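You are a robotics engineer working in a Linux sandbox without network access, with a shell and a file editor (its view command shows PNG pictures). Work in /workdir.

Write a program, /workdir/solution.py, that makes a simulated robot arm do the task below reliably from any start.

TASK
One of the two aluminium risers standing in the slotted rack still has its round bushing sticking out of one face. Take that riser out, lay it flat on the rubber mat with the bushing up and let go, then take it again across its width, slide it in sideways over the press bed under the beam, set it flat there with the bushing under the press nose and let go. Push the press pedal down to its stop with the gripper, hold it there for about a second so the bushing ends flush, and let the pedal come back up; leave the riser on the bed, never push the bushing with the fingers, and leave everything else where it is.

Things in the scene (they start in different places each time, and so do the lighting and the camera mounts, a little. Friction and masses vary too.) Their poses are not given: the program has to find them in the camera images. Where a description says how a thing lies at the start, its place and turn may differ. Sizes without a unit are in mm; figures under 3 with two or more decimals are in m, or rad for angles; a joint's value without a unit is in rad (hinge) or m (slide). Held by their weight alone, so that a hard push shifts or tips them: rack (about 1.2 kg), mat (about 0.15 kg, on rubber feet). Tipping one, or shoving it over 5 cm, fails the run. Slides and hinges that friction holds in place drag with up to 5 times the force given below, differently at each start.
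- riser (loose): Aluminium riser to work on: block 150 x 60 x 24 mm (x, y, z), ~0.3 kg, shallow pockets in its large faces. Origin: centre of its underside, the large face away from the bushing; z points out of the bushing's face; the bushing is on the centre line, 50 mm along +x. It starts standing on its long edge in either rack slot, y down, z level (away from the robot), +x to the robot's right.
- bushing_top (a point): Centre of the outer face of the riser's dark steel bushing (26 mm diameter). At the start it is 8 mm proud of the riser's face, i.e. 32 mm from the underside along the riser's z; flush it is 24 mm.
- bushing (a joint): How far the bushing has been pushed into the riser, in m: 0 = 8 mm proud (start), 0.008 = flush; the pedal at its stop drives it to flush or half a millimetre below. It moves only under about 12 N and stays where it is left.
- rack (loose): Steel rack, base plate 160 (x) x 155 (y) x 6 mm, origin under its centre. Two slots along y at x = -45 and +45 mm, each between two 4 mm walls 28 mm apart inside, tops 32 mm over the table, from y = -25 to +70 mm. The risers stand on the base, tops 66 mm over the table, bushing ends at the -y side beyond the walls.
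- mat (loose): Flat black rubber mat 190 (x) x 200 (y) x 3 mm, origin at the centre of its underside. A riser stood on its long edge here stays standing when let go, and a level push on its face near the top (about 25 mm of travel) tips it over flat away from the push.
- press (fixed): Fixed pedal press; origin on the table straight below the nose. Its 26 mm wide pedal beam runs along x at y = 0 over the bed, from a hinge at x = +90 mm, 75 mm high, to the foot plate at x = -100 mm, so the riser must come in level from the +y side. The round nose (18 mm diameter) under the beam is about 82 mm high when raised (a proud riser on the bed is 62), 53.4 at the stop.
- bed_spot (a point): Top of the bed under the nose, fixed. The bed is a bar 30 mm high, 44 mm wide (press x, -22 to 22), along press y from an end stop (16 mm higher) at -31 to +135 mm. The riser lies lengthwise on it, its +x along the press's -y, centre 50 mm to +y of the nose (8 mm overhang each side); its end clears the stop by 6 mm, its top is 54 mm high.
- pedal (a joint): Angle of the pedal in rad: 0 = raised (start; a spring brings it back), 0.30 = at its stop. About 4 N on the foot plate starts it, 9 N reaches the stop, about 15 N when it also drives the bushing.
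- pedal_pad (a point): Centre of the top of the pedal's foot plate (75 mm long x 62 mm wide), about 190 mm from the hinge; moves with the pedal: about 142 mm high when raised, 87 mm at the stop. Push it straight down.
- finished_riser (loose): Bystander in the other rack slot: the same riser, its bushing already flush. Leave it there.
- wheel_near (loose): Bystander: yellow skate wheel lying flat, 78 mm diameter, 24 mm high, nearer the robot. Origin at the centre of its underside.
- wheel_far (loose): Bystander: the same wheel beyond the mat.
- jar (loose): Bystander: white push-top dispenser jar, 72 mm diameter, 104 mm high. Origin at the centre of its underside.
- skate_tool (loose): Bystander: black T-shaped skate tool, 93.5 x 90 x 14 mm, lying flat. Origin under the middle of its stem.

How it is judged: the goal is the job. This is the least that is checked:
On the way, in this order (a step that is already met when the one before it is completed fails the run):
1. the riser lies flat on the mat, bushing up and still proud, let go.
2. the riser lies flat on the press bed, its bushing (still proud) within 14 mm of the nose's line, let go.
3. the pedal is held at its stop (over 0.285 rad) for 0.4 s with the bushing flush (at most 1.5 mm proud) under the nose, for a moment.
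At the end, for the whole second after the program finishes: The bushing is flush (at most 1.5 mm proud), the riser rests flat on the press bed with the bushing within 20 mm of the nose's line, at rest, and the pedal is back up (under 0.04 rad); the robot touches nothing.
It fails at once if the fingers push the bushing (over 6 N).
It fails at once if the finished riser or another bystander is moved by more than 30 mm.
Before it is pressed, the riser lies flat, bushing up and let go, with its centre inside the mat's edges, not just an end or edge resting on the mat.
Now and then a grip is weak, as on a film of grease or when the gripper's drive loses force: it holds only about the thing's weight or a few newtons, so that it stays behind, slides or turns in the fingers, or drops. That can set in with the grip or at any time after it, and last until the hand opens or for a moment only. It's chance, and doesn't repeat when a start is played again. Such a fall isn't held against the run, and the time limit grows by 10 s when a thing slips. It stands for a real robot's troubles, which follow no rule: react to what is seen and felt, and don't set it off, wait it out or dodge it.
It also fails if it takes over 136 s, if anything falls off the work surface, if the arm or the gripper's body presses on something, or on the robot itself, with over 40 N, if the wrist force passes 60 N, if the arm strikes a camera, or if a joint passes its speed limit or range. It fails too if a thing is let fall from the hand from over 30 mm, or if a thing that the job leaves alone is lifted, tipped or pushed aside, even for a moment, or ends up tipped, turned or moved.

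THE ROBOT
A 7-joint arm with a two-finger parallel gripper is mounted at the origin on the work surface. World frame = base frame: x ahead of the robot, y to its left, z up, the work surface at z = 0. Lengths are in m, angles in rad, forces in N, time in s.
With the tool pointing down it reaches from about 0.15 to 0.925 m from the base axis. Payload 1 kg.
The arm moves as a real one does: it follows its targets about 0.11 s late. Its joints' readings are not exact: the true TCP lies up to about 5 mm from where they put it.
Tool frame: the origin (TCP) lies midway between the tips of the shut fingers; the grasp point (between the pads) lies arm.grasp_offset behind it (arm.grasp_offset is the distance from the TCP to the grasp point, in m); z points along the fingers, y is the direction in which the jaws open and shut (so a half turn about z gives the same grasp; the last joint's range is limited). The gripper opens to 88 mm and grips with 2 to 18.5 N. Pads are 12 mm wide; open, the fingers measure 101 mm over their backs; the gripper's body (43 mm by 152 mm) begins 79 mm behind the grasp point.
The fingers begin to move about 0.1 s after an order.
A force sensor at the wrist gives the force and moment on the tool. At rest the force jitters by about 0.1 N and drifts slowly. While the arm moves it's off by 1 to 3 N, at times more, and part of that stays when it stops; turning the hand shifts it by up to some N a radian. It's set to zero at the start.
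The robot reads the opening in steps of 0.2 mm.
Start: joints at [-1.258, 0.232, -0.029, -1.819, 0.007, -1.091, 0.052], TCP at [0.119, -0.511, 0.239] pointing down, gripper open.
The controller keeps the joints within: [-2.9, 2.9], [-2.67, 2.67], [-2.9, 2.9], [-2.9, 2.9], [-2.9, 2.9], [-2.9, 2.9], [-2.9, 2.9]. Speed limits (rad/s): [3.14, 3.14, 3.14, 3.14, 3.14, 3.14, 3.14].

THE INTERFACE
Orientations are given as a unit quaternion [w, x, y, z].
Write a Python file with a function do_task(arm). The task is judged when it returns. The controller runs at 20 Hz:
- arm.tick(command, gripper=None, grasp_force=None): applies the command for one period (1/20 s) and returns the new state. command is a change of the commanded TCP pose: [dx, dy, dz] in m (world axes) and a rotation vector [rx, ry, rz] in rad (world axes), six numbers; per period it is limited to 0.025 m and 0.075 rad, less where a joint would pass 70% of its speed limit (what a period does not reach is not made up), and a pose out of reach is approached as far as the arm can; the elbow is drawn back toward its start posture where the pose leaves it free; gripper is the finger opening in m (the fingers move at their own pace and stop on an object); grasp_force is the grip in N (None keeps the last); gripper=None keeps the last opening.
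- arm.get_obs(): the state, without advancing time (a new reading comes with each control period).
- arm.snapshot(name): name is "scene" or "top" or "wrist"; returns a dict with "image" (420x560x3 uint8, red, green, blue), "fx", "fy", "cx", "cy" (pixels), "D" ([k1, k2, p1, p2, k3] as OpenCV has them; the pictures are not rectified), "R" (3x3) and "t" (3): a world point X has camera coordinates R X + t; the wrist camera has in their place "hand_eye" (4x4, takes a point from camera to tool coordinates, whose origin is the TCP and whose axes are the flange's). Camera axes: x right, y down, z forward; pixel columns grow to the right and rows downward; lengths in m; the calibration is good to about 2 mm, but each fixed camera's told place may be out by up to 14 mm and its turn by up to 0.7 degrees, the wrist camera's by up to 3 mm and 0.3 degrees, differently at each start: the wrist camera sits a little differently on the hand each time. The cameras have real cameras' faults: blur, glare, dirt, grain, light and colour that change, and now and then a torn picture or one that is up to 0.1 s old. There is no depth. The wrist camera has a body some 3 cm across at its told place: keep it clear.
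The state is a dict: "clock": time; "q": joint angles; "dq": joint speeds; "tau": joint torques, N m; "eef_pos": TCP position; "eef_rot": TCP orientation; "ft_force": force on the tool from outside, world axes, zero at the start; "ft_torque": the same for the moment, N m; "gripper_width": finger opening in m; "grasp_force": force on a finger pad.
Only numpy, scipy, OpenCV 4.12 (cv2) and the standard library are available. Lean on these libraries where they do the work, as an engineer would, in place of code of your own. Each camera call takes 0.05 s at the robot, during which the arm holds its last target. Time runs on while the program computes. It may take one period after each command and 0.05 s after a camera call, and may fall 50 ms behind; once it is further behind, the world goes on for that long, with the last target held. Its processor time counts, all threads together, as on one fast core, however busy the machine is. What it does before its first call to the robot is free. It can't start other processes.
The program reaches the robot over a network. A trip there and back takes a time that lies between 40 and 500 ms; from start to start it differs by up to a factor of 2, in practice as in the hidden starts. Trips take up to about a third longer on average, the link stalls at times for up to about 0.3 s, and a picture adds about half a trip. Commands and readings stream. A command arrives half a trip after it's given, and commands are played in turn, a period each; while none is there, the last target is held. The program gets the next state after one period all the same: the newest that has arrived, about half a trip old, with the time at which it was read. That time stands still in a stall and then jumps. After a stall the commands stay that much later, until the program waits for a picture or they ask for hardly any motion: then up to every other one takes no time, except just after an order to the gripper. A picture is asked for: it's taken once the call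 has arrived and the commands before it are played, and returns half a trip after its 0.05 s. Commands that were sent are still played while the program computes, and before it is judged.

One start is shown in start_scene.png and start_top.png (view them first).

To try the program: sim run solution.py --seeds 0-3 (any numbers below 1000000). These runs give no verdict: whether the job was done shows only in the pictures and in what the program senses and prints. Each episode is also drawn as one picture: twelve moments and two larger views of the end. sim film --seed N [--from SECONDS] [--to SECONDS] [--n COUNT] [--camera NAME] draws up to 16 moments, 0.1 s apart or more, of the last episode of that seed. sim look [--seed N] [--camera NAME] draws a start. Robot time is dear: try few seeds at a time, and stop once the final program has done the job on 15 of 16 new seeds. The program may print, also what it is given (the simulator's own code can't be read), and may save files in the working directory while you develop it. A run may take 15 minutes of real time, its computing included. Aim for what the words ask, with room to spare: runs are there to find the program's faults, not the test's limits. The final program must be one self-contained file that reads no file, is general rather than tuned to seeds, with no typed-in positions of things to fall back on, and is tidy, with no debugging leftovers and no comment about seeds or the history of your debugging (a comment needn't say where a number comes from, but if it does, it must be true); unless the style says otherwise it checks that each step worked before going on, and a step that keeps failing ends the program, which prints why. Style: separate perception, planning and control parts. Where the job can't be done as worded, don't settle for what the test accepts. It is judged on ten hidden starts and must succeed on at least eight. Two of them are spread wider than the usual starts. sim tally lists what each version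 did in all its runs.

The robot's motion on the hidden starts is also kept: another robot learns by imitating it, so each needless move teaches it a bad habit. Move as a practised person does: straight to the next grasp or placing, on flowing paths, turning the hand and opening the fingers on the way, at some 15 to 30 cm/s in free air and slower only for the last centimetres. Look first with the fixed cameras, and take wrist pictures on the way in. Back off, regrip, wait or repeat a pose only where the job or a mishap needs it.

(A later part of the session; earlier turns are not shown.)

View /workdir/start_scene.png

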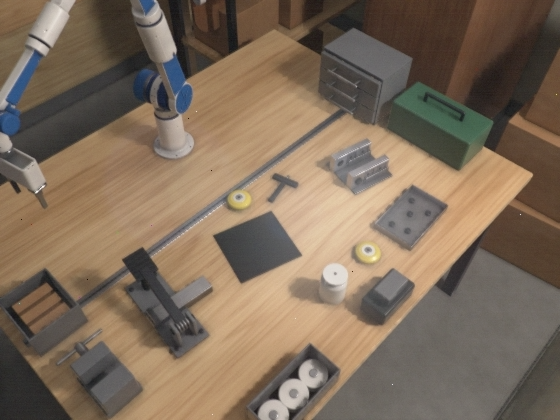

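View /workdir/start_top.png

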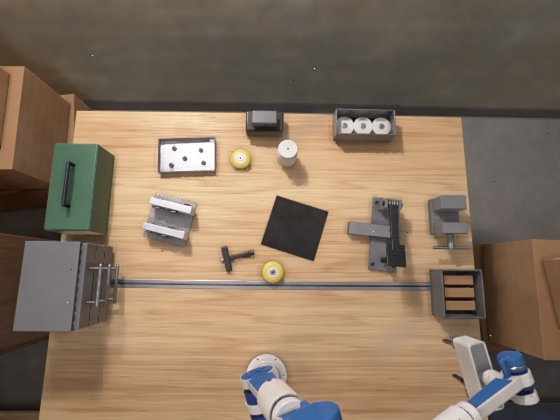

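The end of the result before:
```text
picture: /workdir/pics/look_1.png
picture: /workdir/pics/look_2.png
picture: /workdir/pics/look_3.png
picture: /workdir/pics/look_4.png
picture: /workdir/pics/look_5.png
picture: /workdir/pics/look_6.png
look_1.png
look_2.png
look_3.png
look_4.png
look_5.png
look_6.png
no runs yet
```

```bash
cd /workdir; python3 -c "
import cv2,numpy as np
I=[cv2.imread(f'pics/look_{i}.png') for i in range(1,7)]
print([i.shape for i in I])
cv2.imwrite('m.png',np.vstack([np.hstack(I[:3]),np.hstack(I[3:])]))
a=cv2.imread('start_top.png');cv2.imwrite('a.png',cv2.resize(a[140:310,130:440],None,fx=5,fy=5,interpolation=cv2.INTER_CUBIC))
a=cv2.imread('start_scene.png');cv2.imwrite('b.png',cv2.resize(a[120:370,100:420],None,fx=4.5,fy=4.5,interpolation=cv2.INTER_CUBIC))
"
```

View /workdir/m.png

View /workdir/a.png

View /workdir/b.png

```text
[(420, 560, 3), (420, 560, 3), (420, 560, 3), (420, 560, 3), (420, 560, 3), (420, 560, 3)]
```

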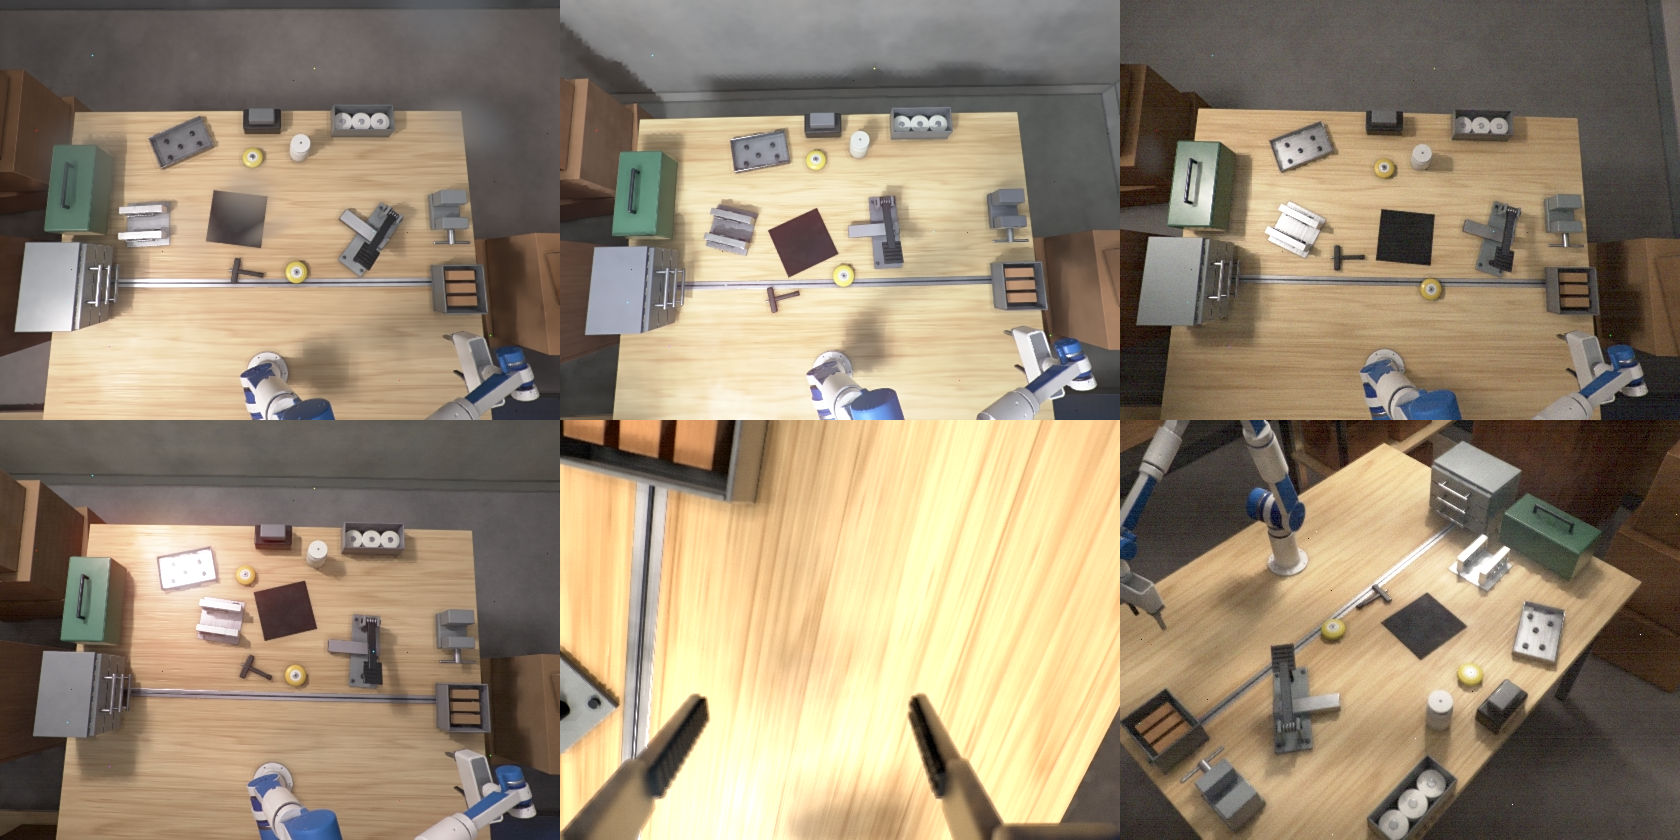

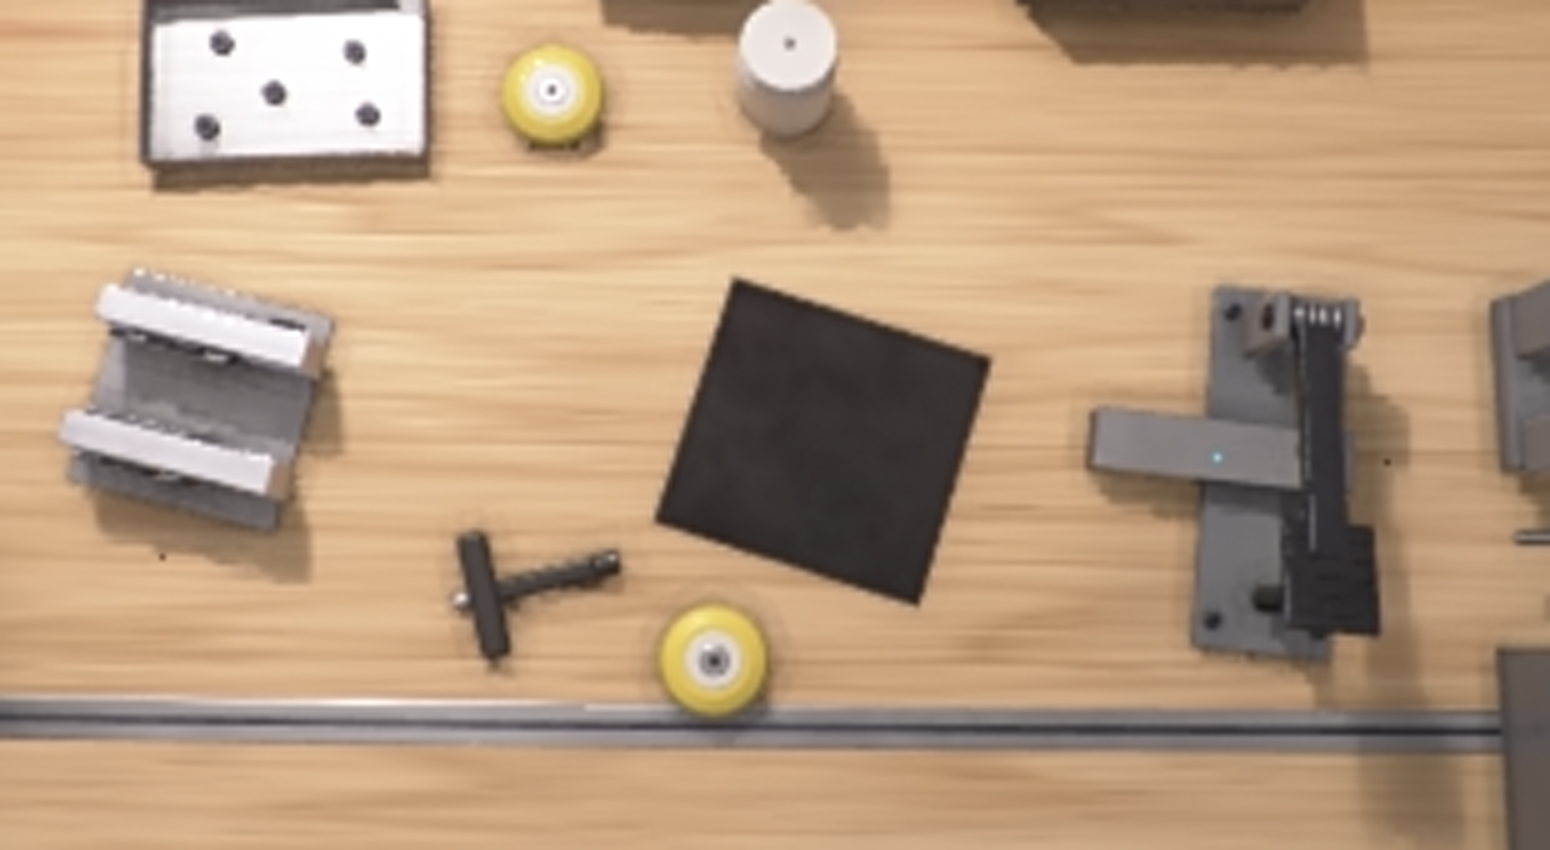

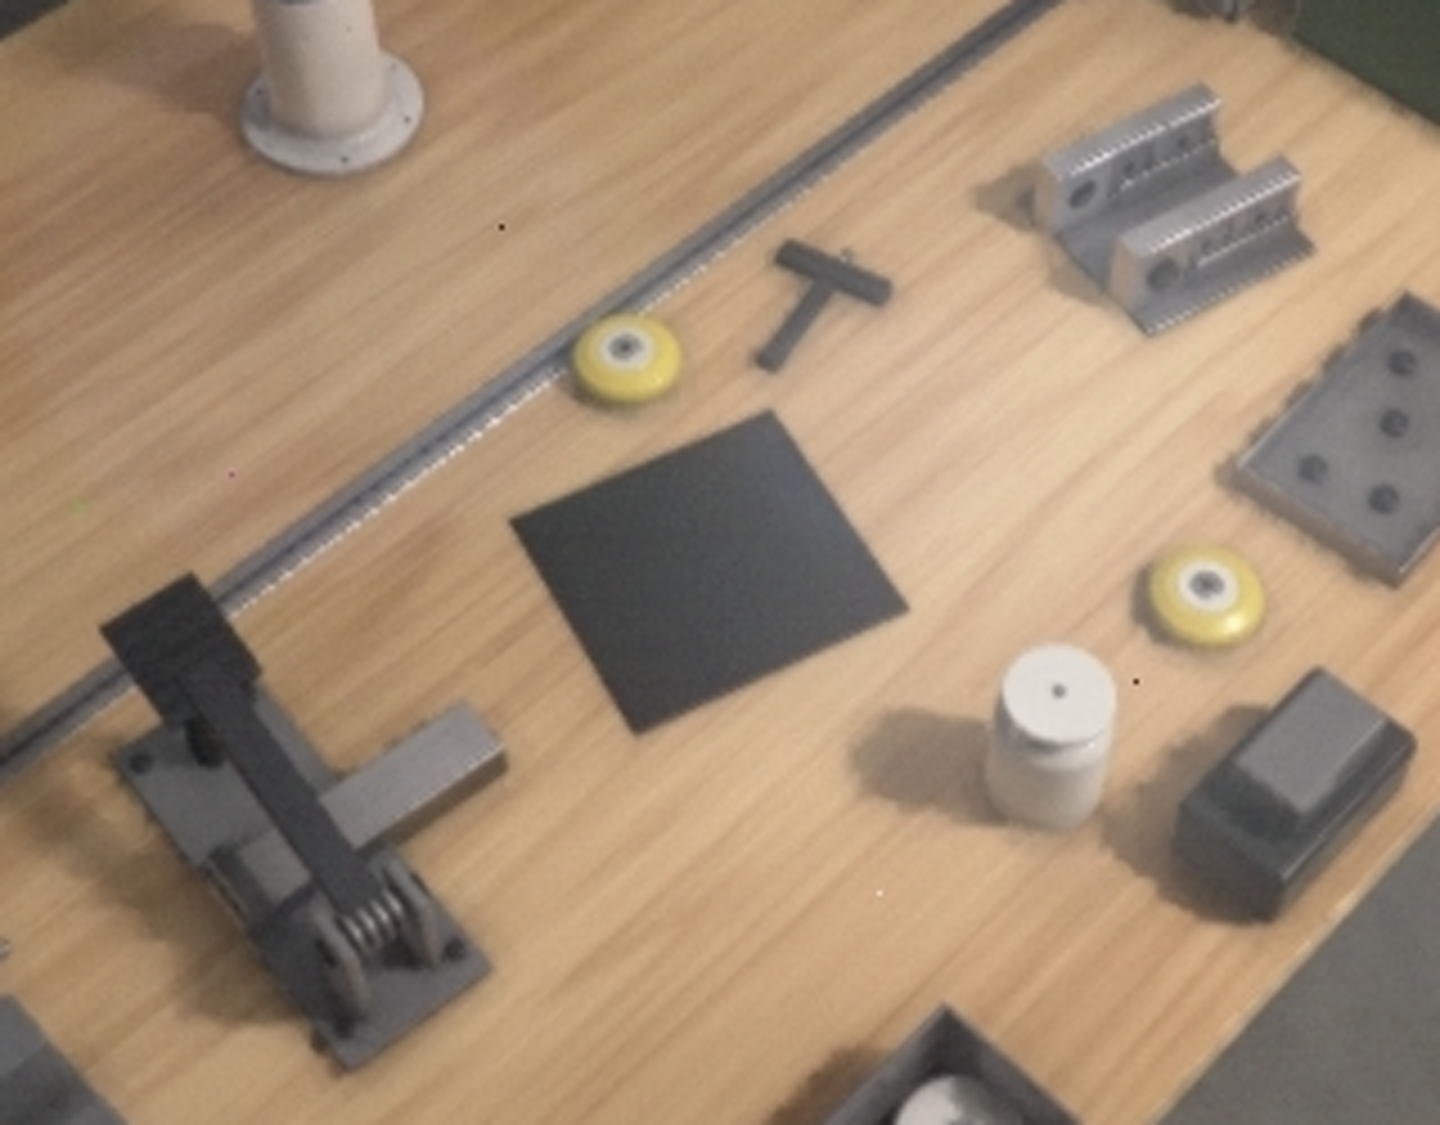

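```bash
cd /workdir; mkdir -p dev data; cat > dev/p0.py <<'E'
import numpy as np, pickle
def do_task(arm):
    np.set_printoptions(precision=4,suppress=True)
    print(arm.grasp_offset,[a for a in dir(arm) if not a.startswith('_')])
    print(arm.get_obs())
    d={}
    for n in ('top','scene','wrist'):
        s=arm.snapshot(n); d[n]=s
        print(n,{k:v for k,v in s.items() if k!='image'}, arm.get_obs()['clock'])
    d['obs']=arm.get_obs()
    pickle.dump(d,open('/workdir/data/p0.pkl','wb'))
    for i in range(25):
        o=arm.tick([0,0,0.005 if 2<=i<8 else 0,0,0,0]); print(i,round(o['clock'],3),o['eef_pos'],o['ft_force'])
E
sim run dev/p0.py --seeds 0
```

```text
seed 0: ran (4.08 s)
  peaks (forces smoothed over 0.04 s; joint_speed as a share of its limit): {'wrist_N': 0.44, 'joint_speed': 0.07}
  printed:
    0.0115 ['IKError', 'get_obs', 'grasp_offset', 'snapshot', 'tick']
    {'clock': 0.0, 'q': array([-1.2585,  0.2322, -0.0286, -1.8203,  0.0076, -1.091 ,  0.0521]), 'dq': array([-0.0012, -0.0006, -0.0011,  0.0003,  0.0006,  0.0021,  0.0005]), 'tau': array([ -0.0402, -10.917 ,  -0.3533,   5.8391,  -0.2241,   0.0263,
             0.0382]), 'eef_pos': array([ 0.119 , -0.5108,  0.2378]), 'eef_rot': array([-0.0006,  0.7832, -0.6218, -0.0007]), 'ft_force': array([0., 0., 0.]), 'ft_torque': array([-0.0017, -0.0011, -0.0026]), 'grasp_force': 0.0, 'gripper_width': 0.0882}
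    top {'fx': 342.83375, 'fy': 342.37875, 'cx': 279.4825, 'cy': 208.345, 'D': array([-0.0513,  0.063 , -0.0003,  0.0013, -0.0217]), 'R': array([[-0.013 , -0.9999,  0.0011],
           [-0.986 ,  0.0126, -0.1661],
           [ 0.1661, -0.0033, -0.9861]]), 't': array([-0.0362,  0.5667,  1.1572])} 0.3167
    scene {'fx': 530.5124999999999, 'fy': 530.5124999999999, 'cx': 276.875, 'cy': 214.3125, 'D': array([0.0227, 0.    , 0.    , 0.    , 0.    ]), 'R': array([[ 0.7403,  0.6723,  0.0021],
           [ 0.5322, -0.5841, -0.6129],
           [-0.4108,  0.4548, -0.7902]]), 't': array([-0.3808, -0.2291,  1.8624])} 0.8083
    wrist {'fx': 379.53125, 'fy': 378.98875, 'cx': 279.56125, 'cy': 205.44875000000002, 'D': array([-0.0549,  0.062 ,  0.0002, -0.    , -0.021 ]), 'hand_eye': array([[ 0.0008, -0.9514, -0.3079,  0.0825],
           [ 1.    ,  0.0013, -0.0015,  0.0144],
           [ 0.0018, -0.3079,  0.9514, -0.1472],
           [ 0.    ,  0.    ,  0.    ,  1.    ]])} 1.225
    0 1.275 [ 0.119  -0.5108  0.2378] [ 0.1081 -0.1122  0.0507]
    1 1.308 [ 0.119  -0.5108  0.2378] [0.0317 0.083  0.2077]
    2 1.35 [ 0.119  -0.5108  0.2378] [ 0.1802 -0.2684  0.1131]
    3 1.4 [ 0.119  -0.5108  0.2378] [ 0.1242  0.0452 -0.0961]
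    4 1.517 [ 0.119  -0.5108  0.2378] [-0.0629 -0.0284 -0.0069]
    5 1.55 [ 0.119  -0.5108  0.2378] [ 0.1342 -0.1319 -0.0458]
    6 1.6 [ 0.119  -0.5108  0.2378] [-0.0374  0.1871 -0.2516]
    7 1.658 [ 0.119  -0.5108  0.2378] [ 0.1651 -0.0154  0.1231]
    8 1.708 [ 0.1189 -0.5104  0.238 ] [ 0.3018  0.1592 -0.4792]
    9 1.742 [ 0.1188 -0.5099  0.2392] [ 0.2591  0.3482 -0.4222]
    10 1.783 [ 0.1188 -0.5098  0.2422] [-1.4764  0.6104 -0.9523]
    11 1.833 [ 0.1189 -0.5103  0.2473] [-0.0278  0.2651 -0.34  ]
    12 1.867 [ 0.1189 -0.5107  0.251 ] [ 0.4684 -0.0356 -0.1607]
    13 1.917 [ 0.119  -0.5111  0.2566] [ 0.8429 -0.0408  0.2176]
    14 2.0 [ 0.1191 -0.5116  0.2652] [ 0.0059 -0.0691  0.3651]
    15 2.05 [ 0.1191 -0.512   0.268 ] [ 0.5751  0.1415 -0.0051]
    16 2.067 [ 0.1191 -0.5119  0.2684] [ 0.0659 -0.2812 -0.3552]
    17 2.117 [ 0.119  -0.5117  0.2688] [-0.4484  0.1497 -0.1539]
    18 2.167 [ 0.1191 -0.5115  0.2688] [-0.3755  0.2206 -0.6359]
    19 2.267 [ 0.1192 -0.5113  0.2688] [-0.3202  0.1309 -0.3986]
    20 2.292 [ 0.1192 -0.5113  0.2688] [-0.4467  0.5211 -0.6368]
    21 2.317 [ 0.1192 -0.5113  0.2688] [-0.2527  0.3516 -0.569 ]
    22 2.367 [ 0.1192 -0.5113  0.2688] [-0.5351  0.4066 -0.7248]
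    23 2.408 [ 0.1191 -0.5114  0.2688] [-0.1454  0.2297 -0.7243]
    24 2.458 [ 0.1191 -0.5114  0.2688] [-0.0555  0.2583 -0.6112]
seed 0 drawn, picture: /workdir/pics/film_1_0.png
1 run
```

```bash
cd /workdir; mkdir -p looks; for s in $(seq 0 39); do for c in top scene; do p=$(sim look --seed $s --camera $c | awk '{print $2}'); mv $p looks/${c}_$s.png; done; done
cat > dev/u.py <<'E'
import cv2,numpy as np,pickle
np.set_printoptions(precision=4,suppress=True,linewidth=160)
def K(s): return np.array([[s['fx'],0,s['cx']],[0,s['fy'],s['cy']],[0,0,1]])
def back(s,uv,z):
    n=cv2.undistortPoints(np.array(uv,float).reshape(-1,1,2),K(s),s['D']).reshape(-1,2)
    d=np.c_[n,np.ones(len(n))]@s['R']; c=-s['R'].T@s['t']
    return c+d*((z-c[2])/d[:,2])[:,None]
E
python3 -c "
import sys;sys.path.insert(0,'dev')
from u import *
d=pickle.load(open('data/p0.pkl','rb'))
for n in ('top','scene'): print(-d[n]['R'].T@d[n]['t'])
print(back(d['top'],[[143,222],[237,219],[375,235]],0.03))
I=[cv2.imread(f'looks/top_{i}.png')[110:330,90:450] for i in range(40)]
cv2.imwrite('m.png',np.vstack([np.hstack(I[i:i+5]) for i in range(0,40,5)]))
"
```

View /workdir/m.png

```text
[ 0.3661 -0.0396  1.2353]
[ 1.1689 -0.725   1.332 ]
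[[ 0.5258  0.4442  0.03  ]
 [ 0.5326  0.1077  0.03  ]
 [ 0.4692 -0.3795  0.03  ]]
```

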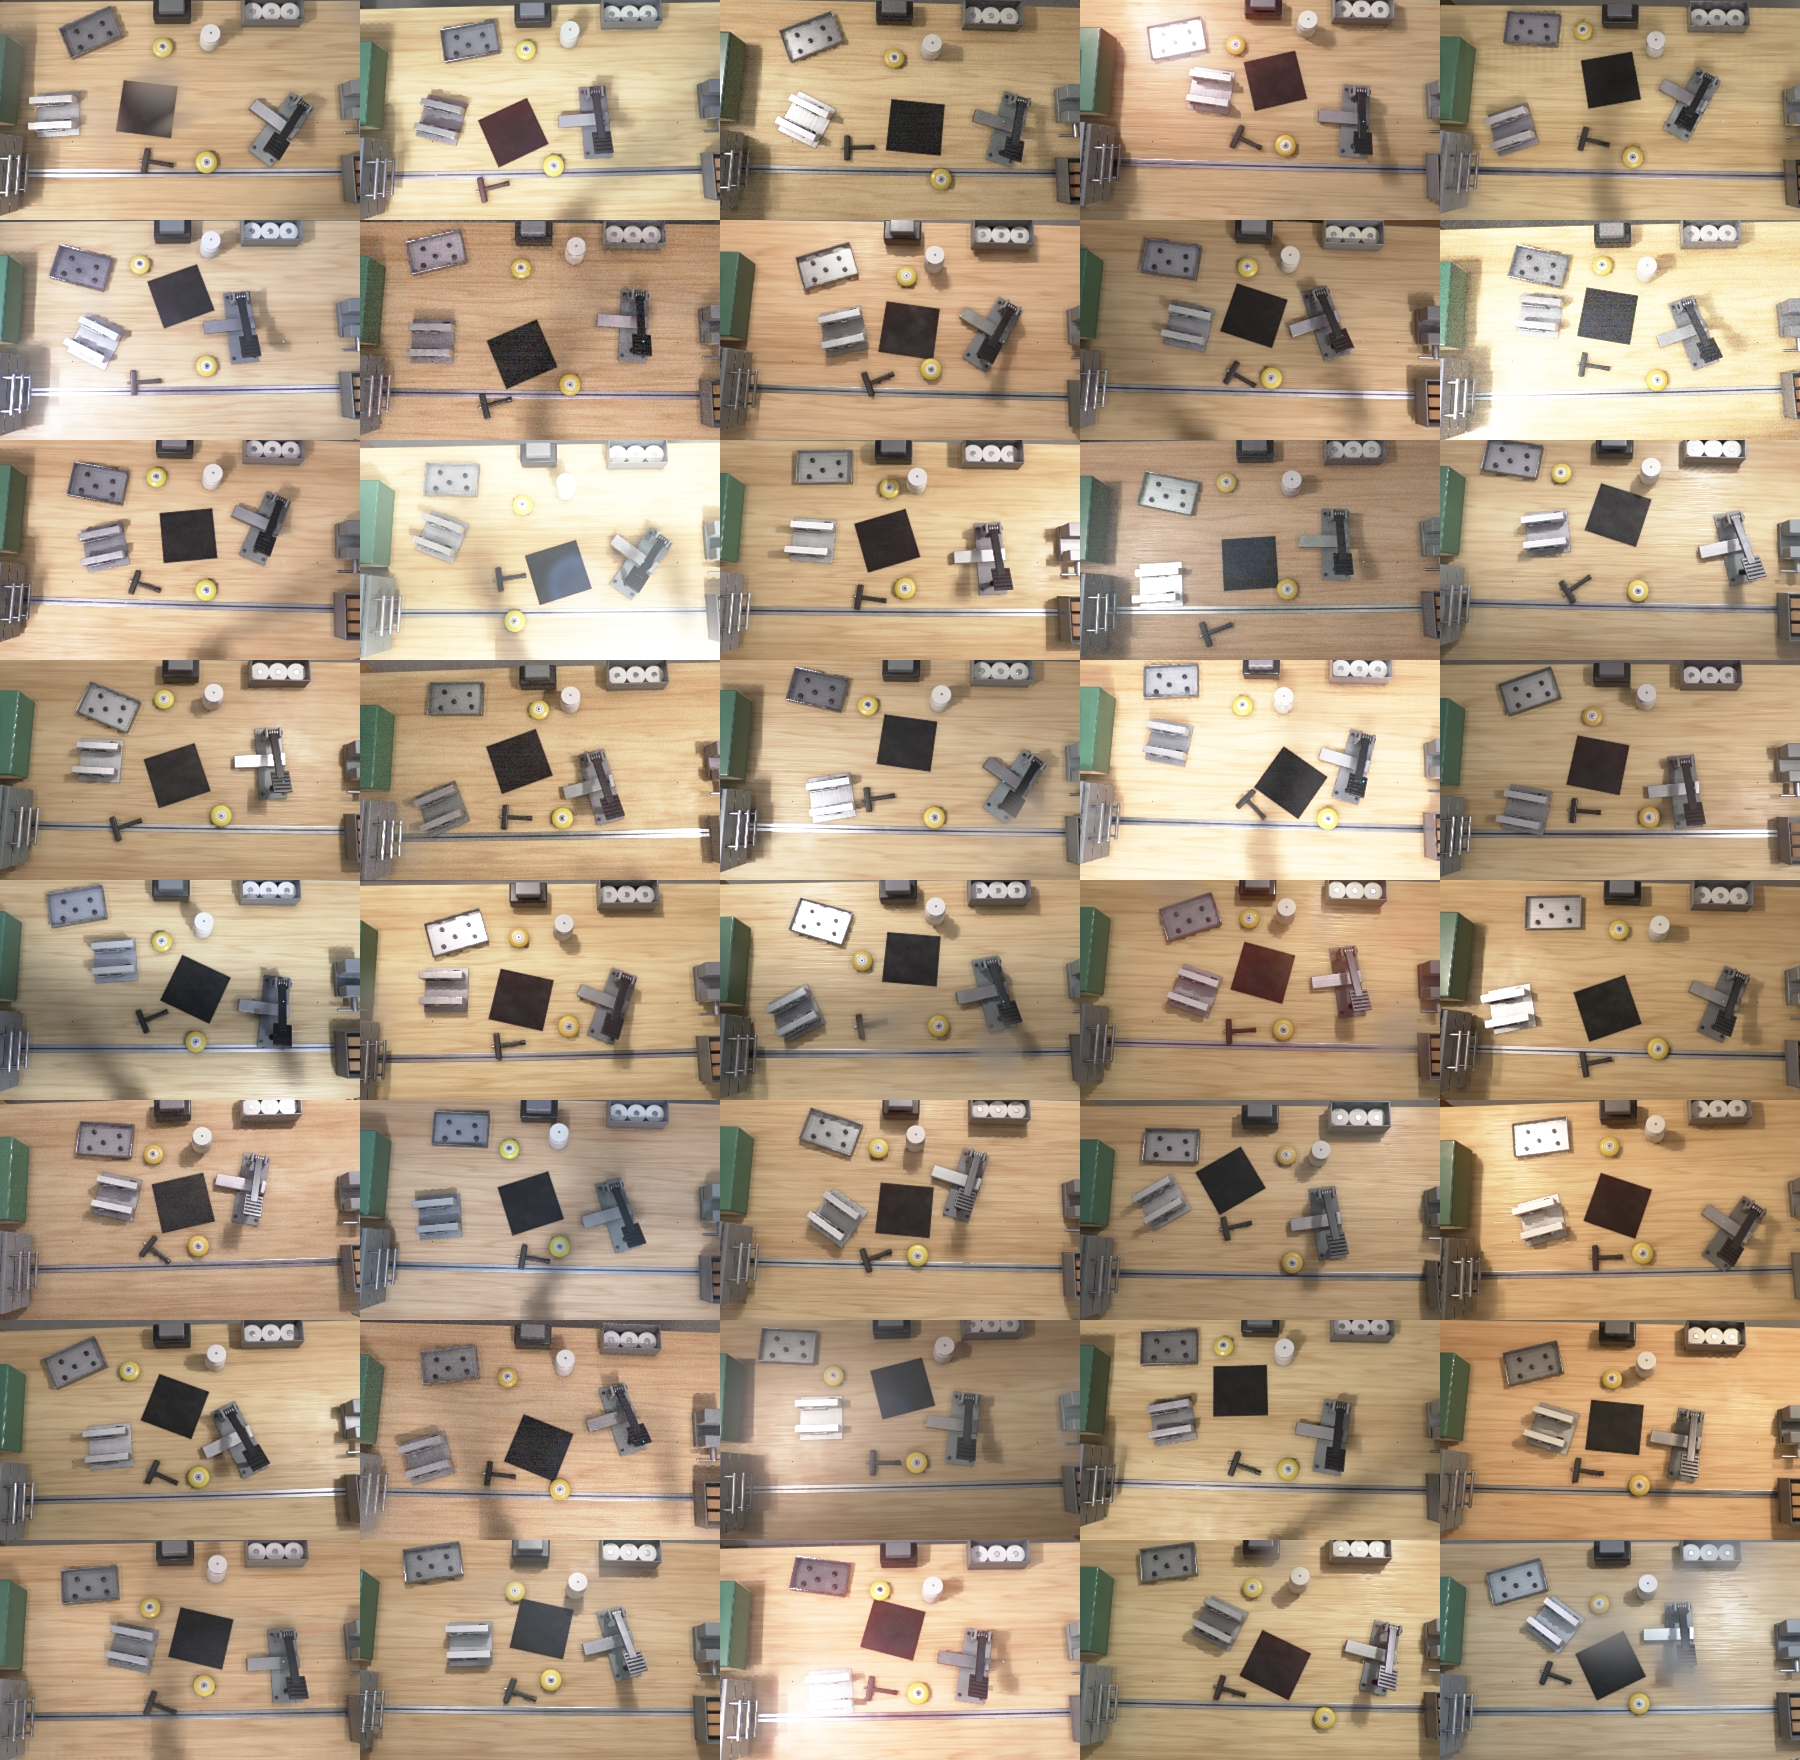

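```bash
cd /workdir; cat > dev/p1.py <<'E'
import numpy as np, pickle
from scipy.spatial.transform import Rotation as Rot
def R_of(yaw,tilt): return Rot.from_euler('ZYX',[yaw,tilt,np.pi])
def do_task(arm):
    np.set_printoptions(precision=4,suppress=True,linewidth=200)
    o=arm.get_obs(); q=o['eef_rot']; r=Rot.from_quat([*q[1:],q[0]])
    e=r.as_euler('ZYX'); cur=np.r_[o['eef_pos'],e[0],e[1]]; D=[]; L=[]
    def mv(p,g=None):
        nonlocal cur
        p=np.array([*p[:3],*np.radians(p[3:])]); d=p-cur
        T=max(np.linalg.norm(d[:3])/.2,np.abs(d[3:]).max()/.9,.5); n=int(T*20)+1; a=cur.copy()
        for i in range(1,n+1):
            x=a+d*(.5-.5*np.cos(np.pi*i/n))
            L.append(arm.tick([*(x-cur)[:3],*(R_of(*x[3:])*R_of(*cur[3:]).inv()).as_rotvec()],g)); cur=x
        for i in range(5): arm.tick([0]*6)
        s=arm.snapshot('wrist'); o=arm.tick([0]*6); s['obs']=o; D.append(s)
        q=o['eef_rot']; r=Rot.from_quat([*q[1:],q[0]])
        print(len(D)-1,round(o['clock'],2),'err',o['eef_pos']-cur[:3],(r*R_of(*cur[3:]).inv()).as_rotvec(),'q',o['q'],o['ft_force'],o['gripper_width'])
    F={n:arm.snapshot(n) for n in('top','scene')}
    mv([.45,-.42,.2,-33,0])
    mv([.49,-.36,.2,57,0])
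    mv([.53,-.30,.17,57,0])
    mv([.50,-.36,.18,57,25])
    mv([.46,-.36,.2,110,0])
    mv([.46,-.36,.2,140,0])
    mv([.46,-.36,.2,125,20])
    mv([.53,.1,.16,90,0])
    mv([.58,.42,.15,90,0],.05)
    mv([.58,.42,.10,90,0])
    mv([.48,.44,.10,90,0])
    mv([.62,.44,.12,0,20])
    pickle.dump((F,D,L),open('/workdir/data/p1.pkl','wb'))
E
sim run dev/p1.py --seeds 0; python3 -c "
import sys;sys.path.insert(0,'dev')
from u import *
F,D,L=pickle.load(open('data/p1.pkl','rb'))
I=[d['image'][...,::-1] for d in D]
cv2.imwrite('m.png',np.vstack([np.hstack(I[i:i+3]) for i in range(0,12,3)]))
"
```

View /workdir/m.png

```text
seed 0: ran (25.78 s)
  peaks (forces smoothed over 0.04 s; joint_speed as a share of its limit): {'wrist_N': 0.7, 'joint_speed': 0.67}
  printed:
    0 3.38 err [-0.     -0.0005  0.0008] [-0.0011 -0.0014  0.0001] q [-0.8406  0.3963  0.1852 -1.6782 -0.0809 -1.0728 -0.055 ] [-2.2221 -0.5723 -0.2414] 0.0882
    1 5.92 err [-0.0001 -0.0004  0.0004] [ 0.0019 -0.0003  0.0002] q [-0.8156  0.3763  0.3034 -1.7145 -0.1234 -1.0704 -1.4678] [-2.7764 -4.3004  0.0103] 0.0882
    2 7.31 err [-0.0005 -0.0007  0.0006] [ 0.0015 -0.0005 -0.0008] q [-0.6453  0.4112  0.2362 -1.7339 -0.1089 -1.0096 -1.3641] [-2.8198 -4.184  -0.2386] 0.0882
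    3 8.59 err [-0.0002 -0.0008  0.001 ] [ 0.0012 -0.001  -0.0008] q [-0.4032  0.472   0.022  -1.7156 -0.4948 -1.0969 -1.116 ] [-2.9917 -4.1443  0.9941] 0.0882
    4 10.49 err [ 0.     -0.0005  0.0007] [ 0.0003  0.0007 -0.0022] q [-0.7647  0.3433  0.1954 -1.7569 -0.0755 -1.0494 -2.4604] [-0.6976 -5.8476 -0.251 ] 0.0882
    5 11.86 err [ 0.0003 -0.0006  0.0006] [ 0.      0.0009 -0.0025] q [-0.981   0.3294  0.4689 -1.7972 -0.1693 -1.0554 -2.8908] [ 0.602 -5.313  0.125] 0.0882
    6 13.21 err [-0.0003 -0.0005  0.0009] [ 0.0005  0.0002 -0.0026] q [-0.7934  0.1962  0.2832 -2.0248 -0.3406 -0.6366 -2.4578] [ 0.1272 -5.6928  1.011 ] 0.0882
    7 16.33 err [ 0.     -0.0007  0.0008] [ 0.0006  0.0005 -0.0028] q [ 0.0777  0.3112  0.2013 -1.9081 -0.0756 -0.9299 -1.2531] [-2.0198 -5.2238  0.0116] 0.0882
    8 18.8 err [ 0.0002 -0.0009  0.0009] [ 0.0006  0.0003 -0.0029] q [ 0.5505  0.6127  0.1831 -1.449  -0.1176 -1.0905 -0.8126] [-1.8846 -5.3078 -0.3148] 0.049980000000000004
    9 20.16 err [-0.0005 -0.0009  0.0004] [ 0.      0.0012 -0.0021] q [ 0.5785  0.6651  0.1403 -1.482  -0.1016 -1.0025 -0.8246] [-1.6353 -5.4282  0.0485] 0.049980000000000004
    10 21.48 err [ 0.0008 -0.0009  0.0007] [ 0.0007  0.0002 -0.0037] q [ 0.7157  0.5672  0.1013 -1.6591 -0.0676 -0.9184 -0.7248] [-1.9367 -5.0642  0.0764] 0.049980000000000004
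    11 24.06 err [-0.0001  0.0001  0.0002] [-0.0004  0.0001 -0.0015] q [ 0.5852  0.911   0.0019 -0.9998  0.1893 -1.5258  0.5514] [-3.3207 -1.5139  0.2133] 0.049980000000000004
seed 0 drawn, picture: /workdir/pics/film_2_0.png
1 run
```

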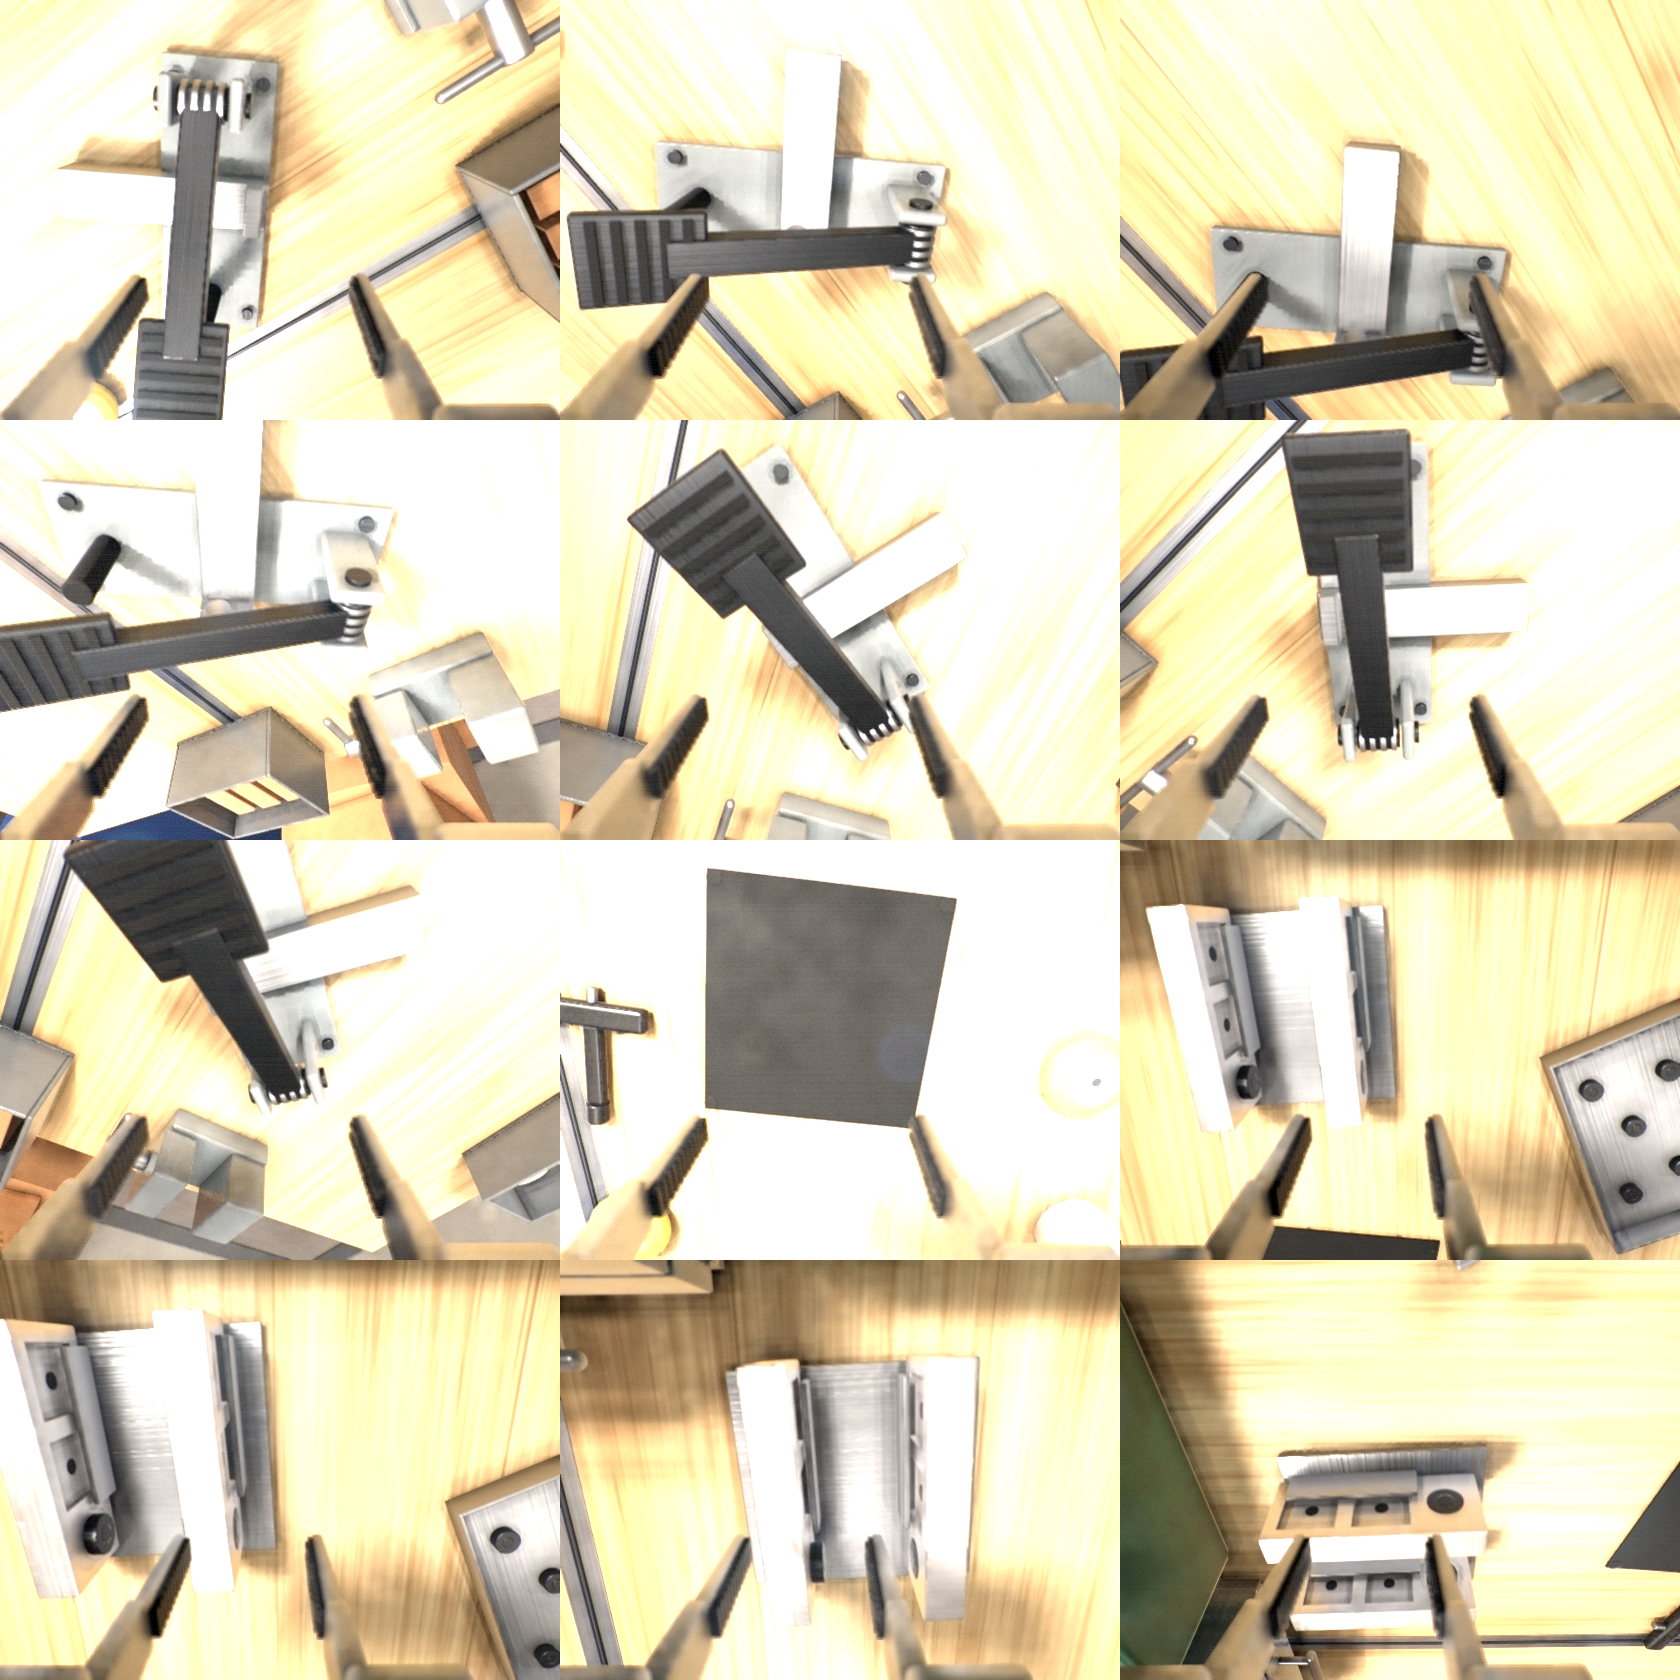

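```bash
cd /workdir; cat >> dev/u.py <<'E'
from scipy.spatial.transform import Rotation as Rot
def wcam(s):
    o=s['obs'];q=o['eef_rot'];T=np.eye(4);T[:3,:3]=Rot.from_quat([*q[1:],q[0]]).as_matrix();T[:3,3]=o['eef_pos']
    C=np.linalg.inv(T@s['hand_eye']); s['R']=C[:3,:3]; s['t']=C[:3,3]; return s
def ortho(s,o,ex,ey,xr,yr,res):
    X,Y=np.meshgrid(np.arange(*xr,res),np.arange(*yr,res)[::-1])
    P=np.array(o)+X[...,None]*np.array(ex)+Y[...,None]*np.array(ey)
    uv=cv2.projectPoints(P.reshape(-1,3),cv2.Rodrigues(s['R'])[0],s['t'],K(s),s['D'])[0].reshape(*X.shape,2).astype('f4')
    im=cv2.remap(s['image'],uv,None,cv2.INTER_CUBIC)[...,::-1].copy()
    for v in np.arange(-.3,.3,.02):
        x=int((v-xr[0])/res); y=int((yr[1]-v)/res)
        cv2.line(im,(x,0),(x,8),(0,0,255));cv2.putText(im,str(round(v*1000)),(x-10,20),0,.35,(0,0,255))
        cv2.line(im,(0,y),(8,y),(0,0,255));cv2.putText(im,str(round(v*1000)),(10,y+3),0,.35,(0,0,255))
    return im
E
python3 -c "
import sys;sys.path.insert(0,'dev')
from u import *
F,D,L=pickle.load(open('data/p1.pkl','rb'))
D=[wcam(d) for d in D]
b=back(D[2],[[224,146],[280,150]],.03); print(b,np.linalg.norm(b[0]-b[1]))
b2=back(D[2],[[218,325],[266,329]],.03); print(b2)
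ey=b.mean(0)-b2.mean(0); ey/=np.linalg.norm(ey); o=b.mean(0)-.135*ey; o[2]=0; ex=np.array([ey[1],-ey[0],0]); print(o,np.arctan2(ex[1],ex[0]))
A=[ortho(D[i],o+[0,0,z],ex,ey,(-.16,.16),(-.08,.16),.0004) for i,z in((0,.008),(1,.008),(2,.008),(3,.008))]
cv2.imwrite('m.png',np.vstack([np.hstack(A[:2]),np.hstack(A[2:])]))
A=[cv2.resize(D[9]['image'][20:380,0:300,::-1],None,fx=3,fy=3,interpolation=2),cv2.resize(D[11]['image'][60:420,110:410,::-1],None,fx=3,fy=3,interpolation=2)]
cv2.imwrite('a.png',np.hstack(A))
"
```

View /workdir/m.png

View /workdir/a.png

```text
[[ 0.526  -0.2541  0.03  ]
 [ 0.56   -0.2799  0.03  ]] 0.042700690356151975
[[ 0.4283 -0.3812  0.03  ]
 [ 0.462  -0.408   0.03  ]]
[ 0.4609 -0.3741  0.    ] -0.654331863145975
```

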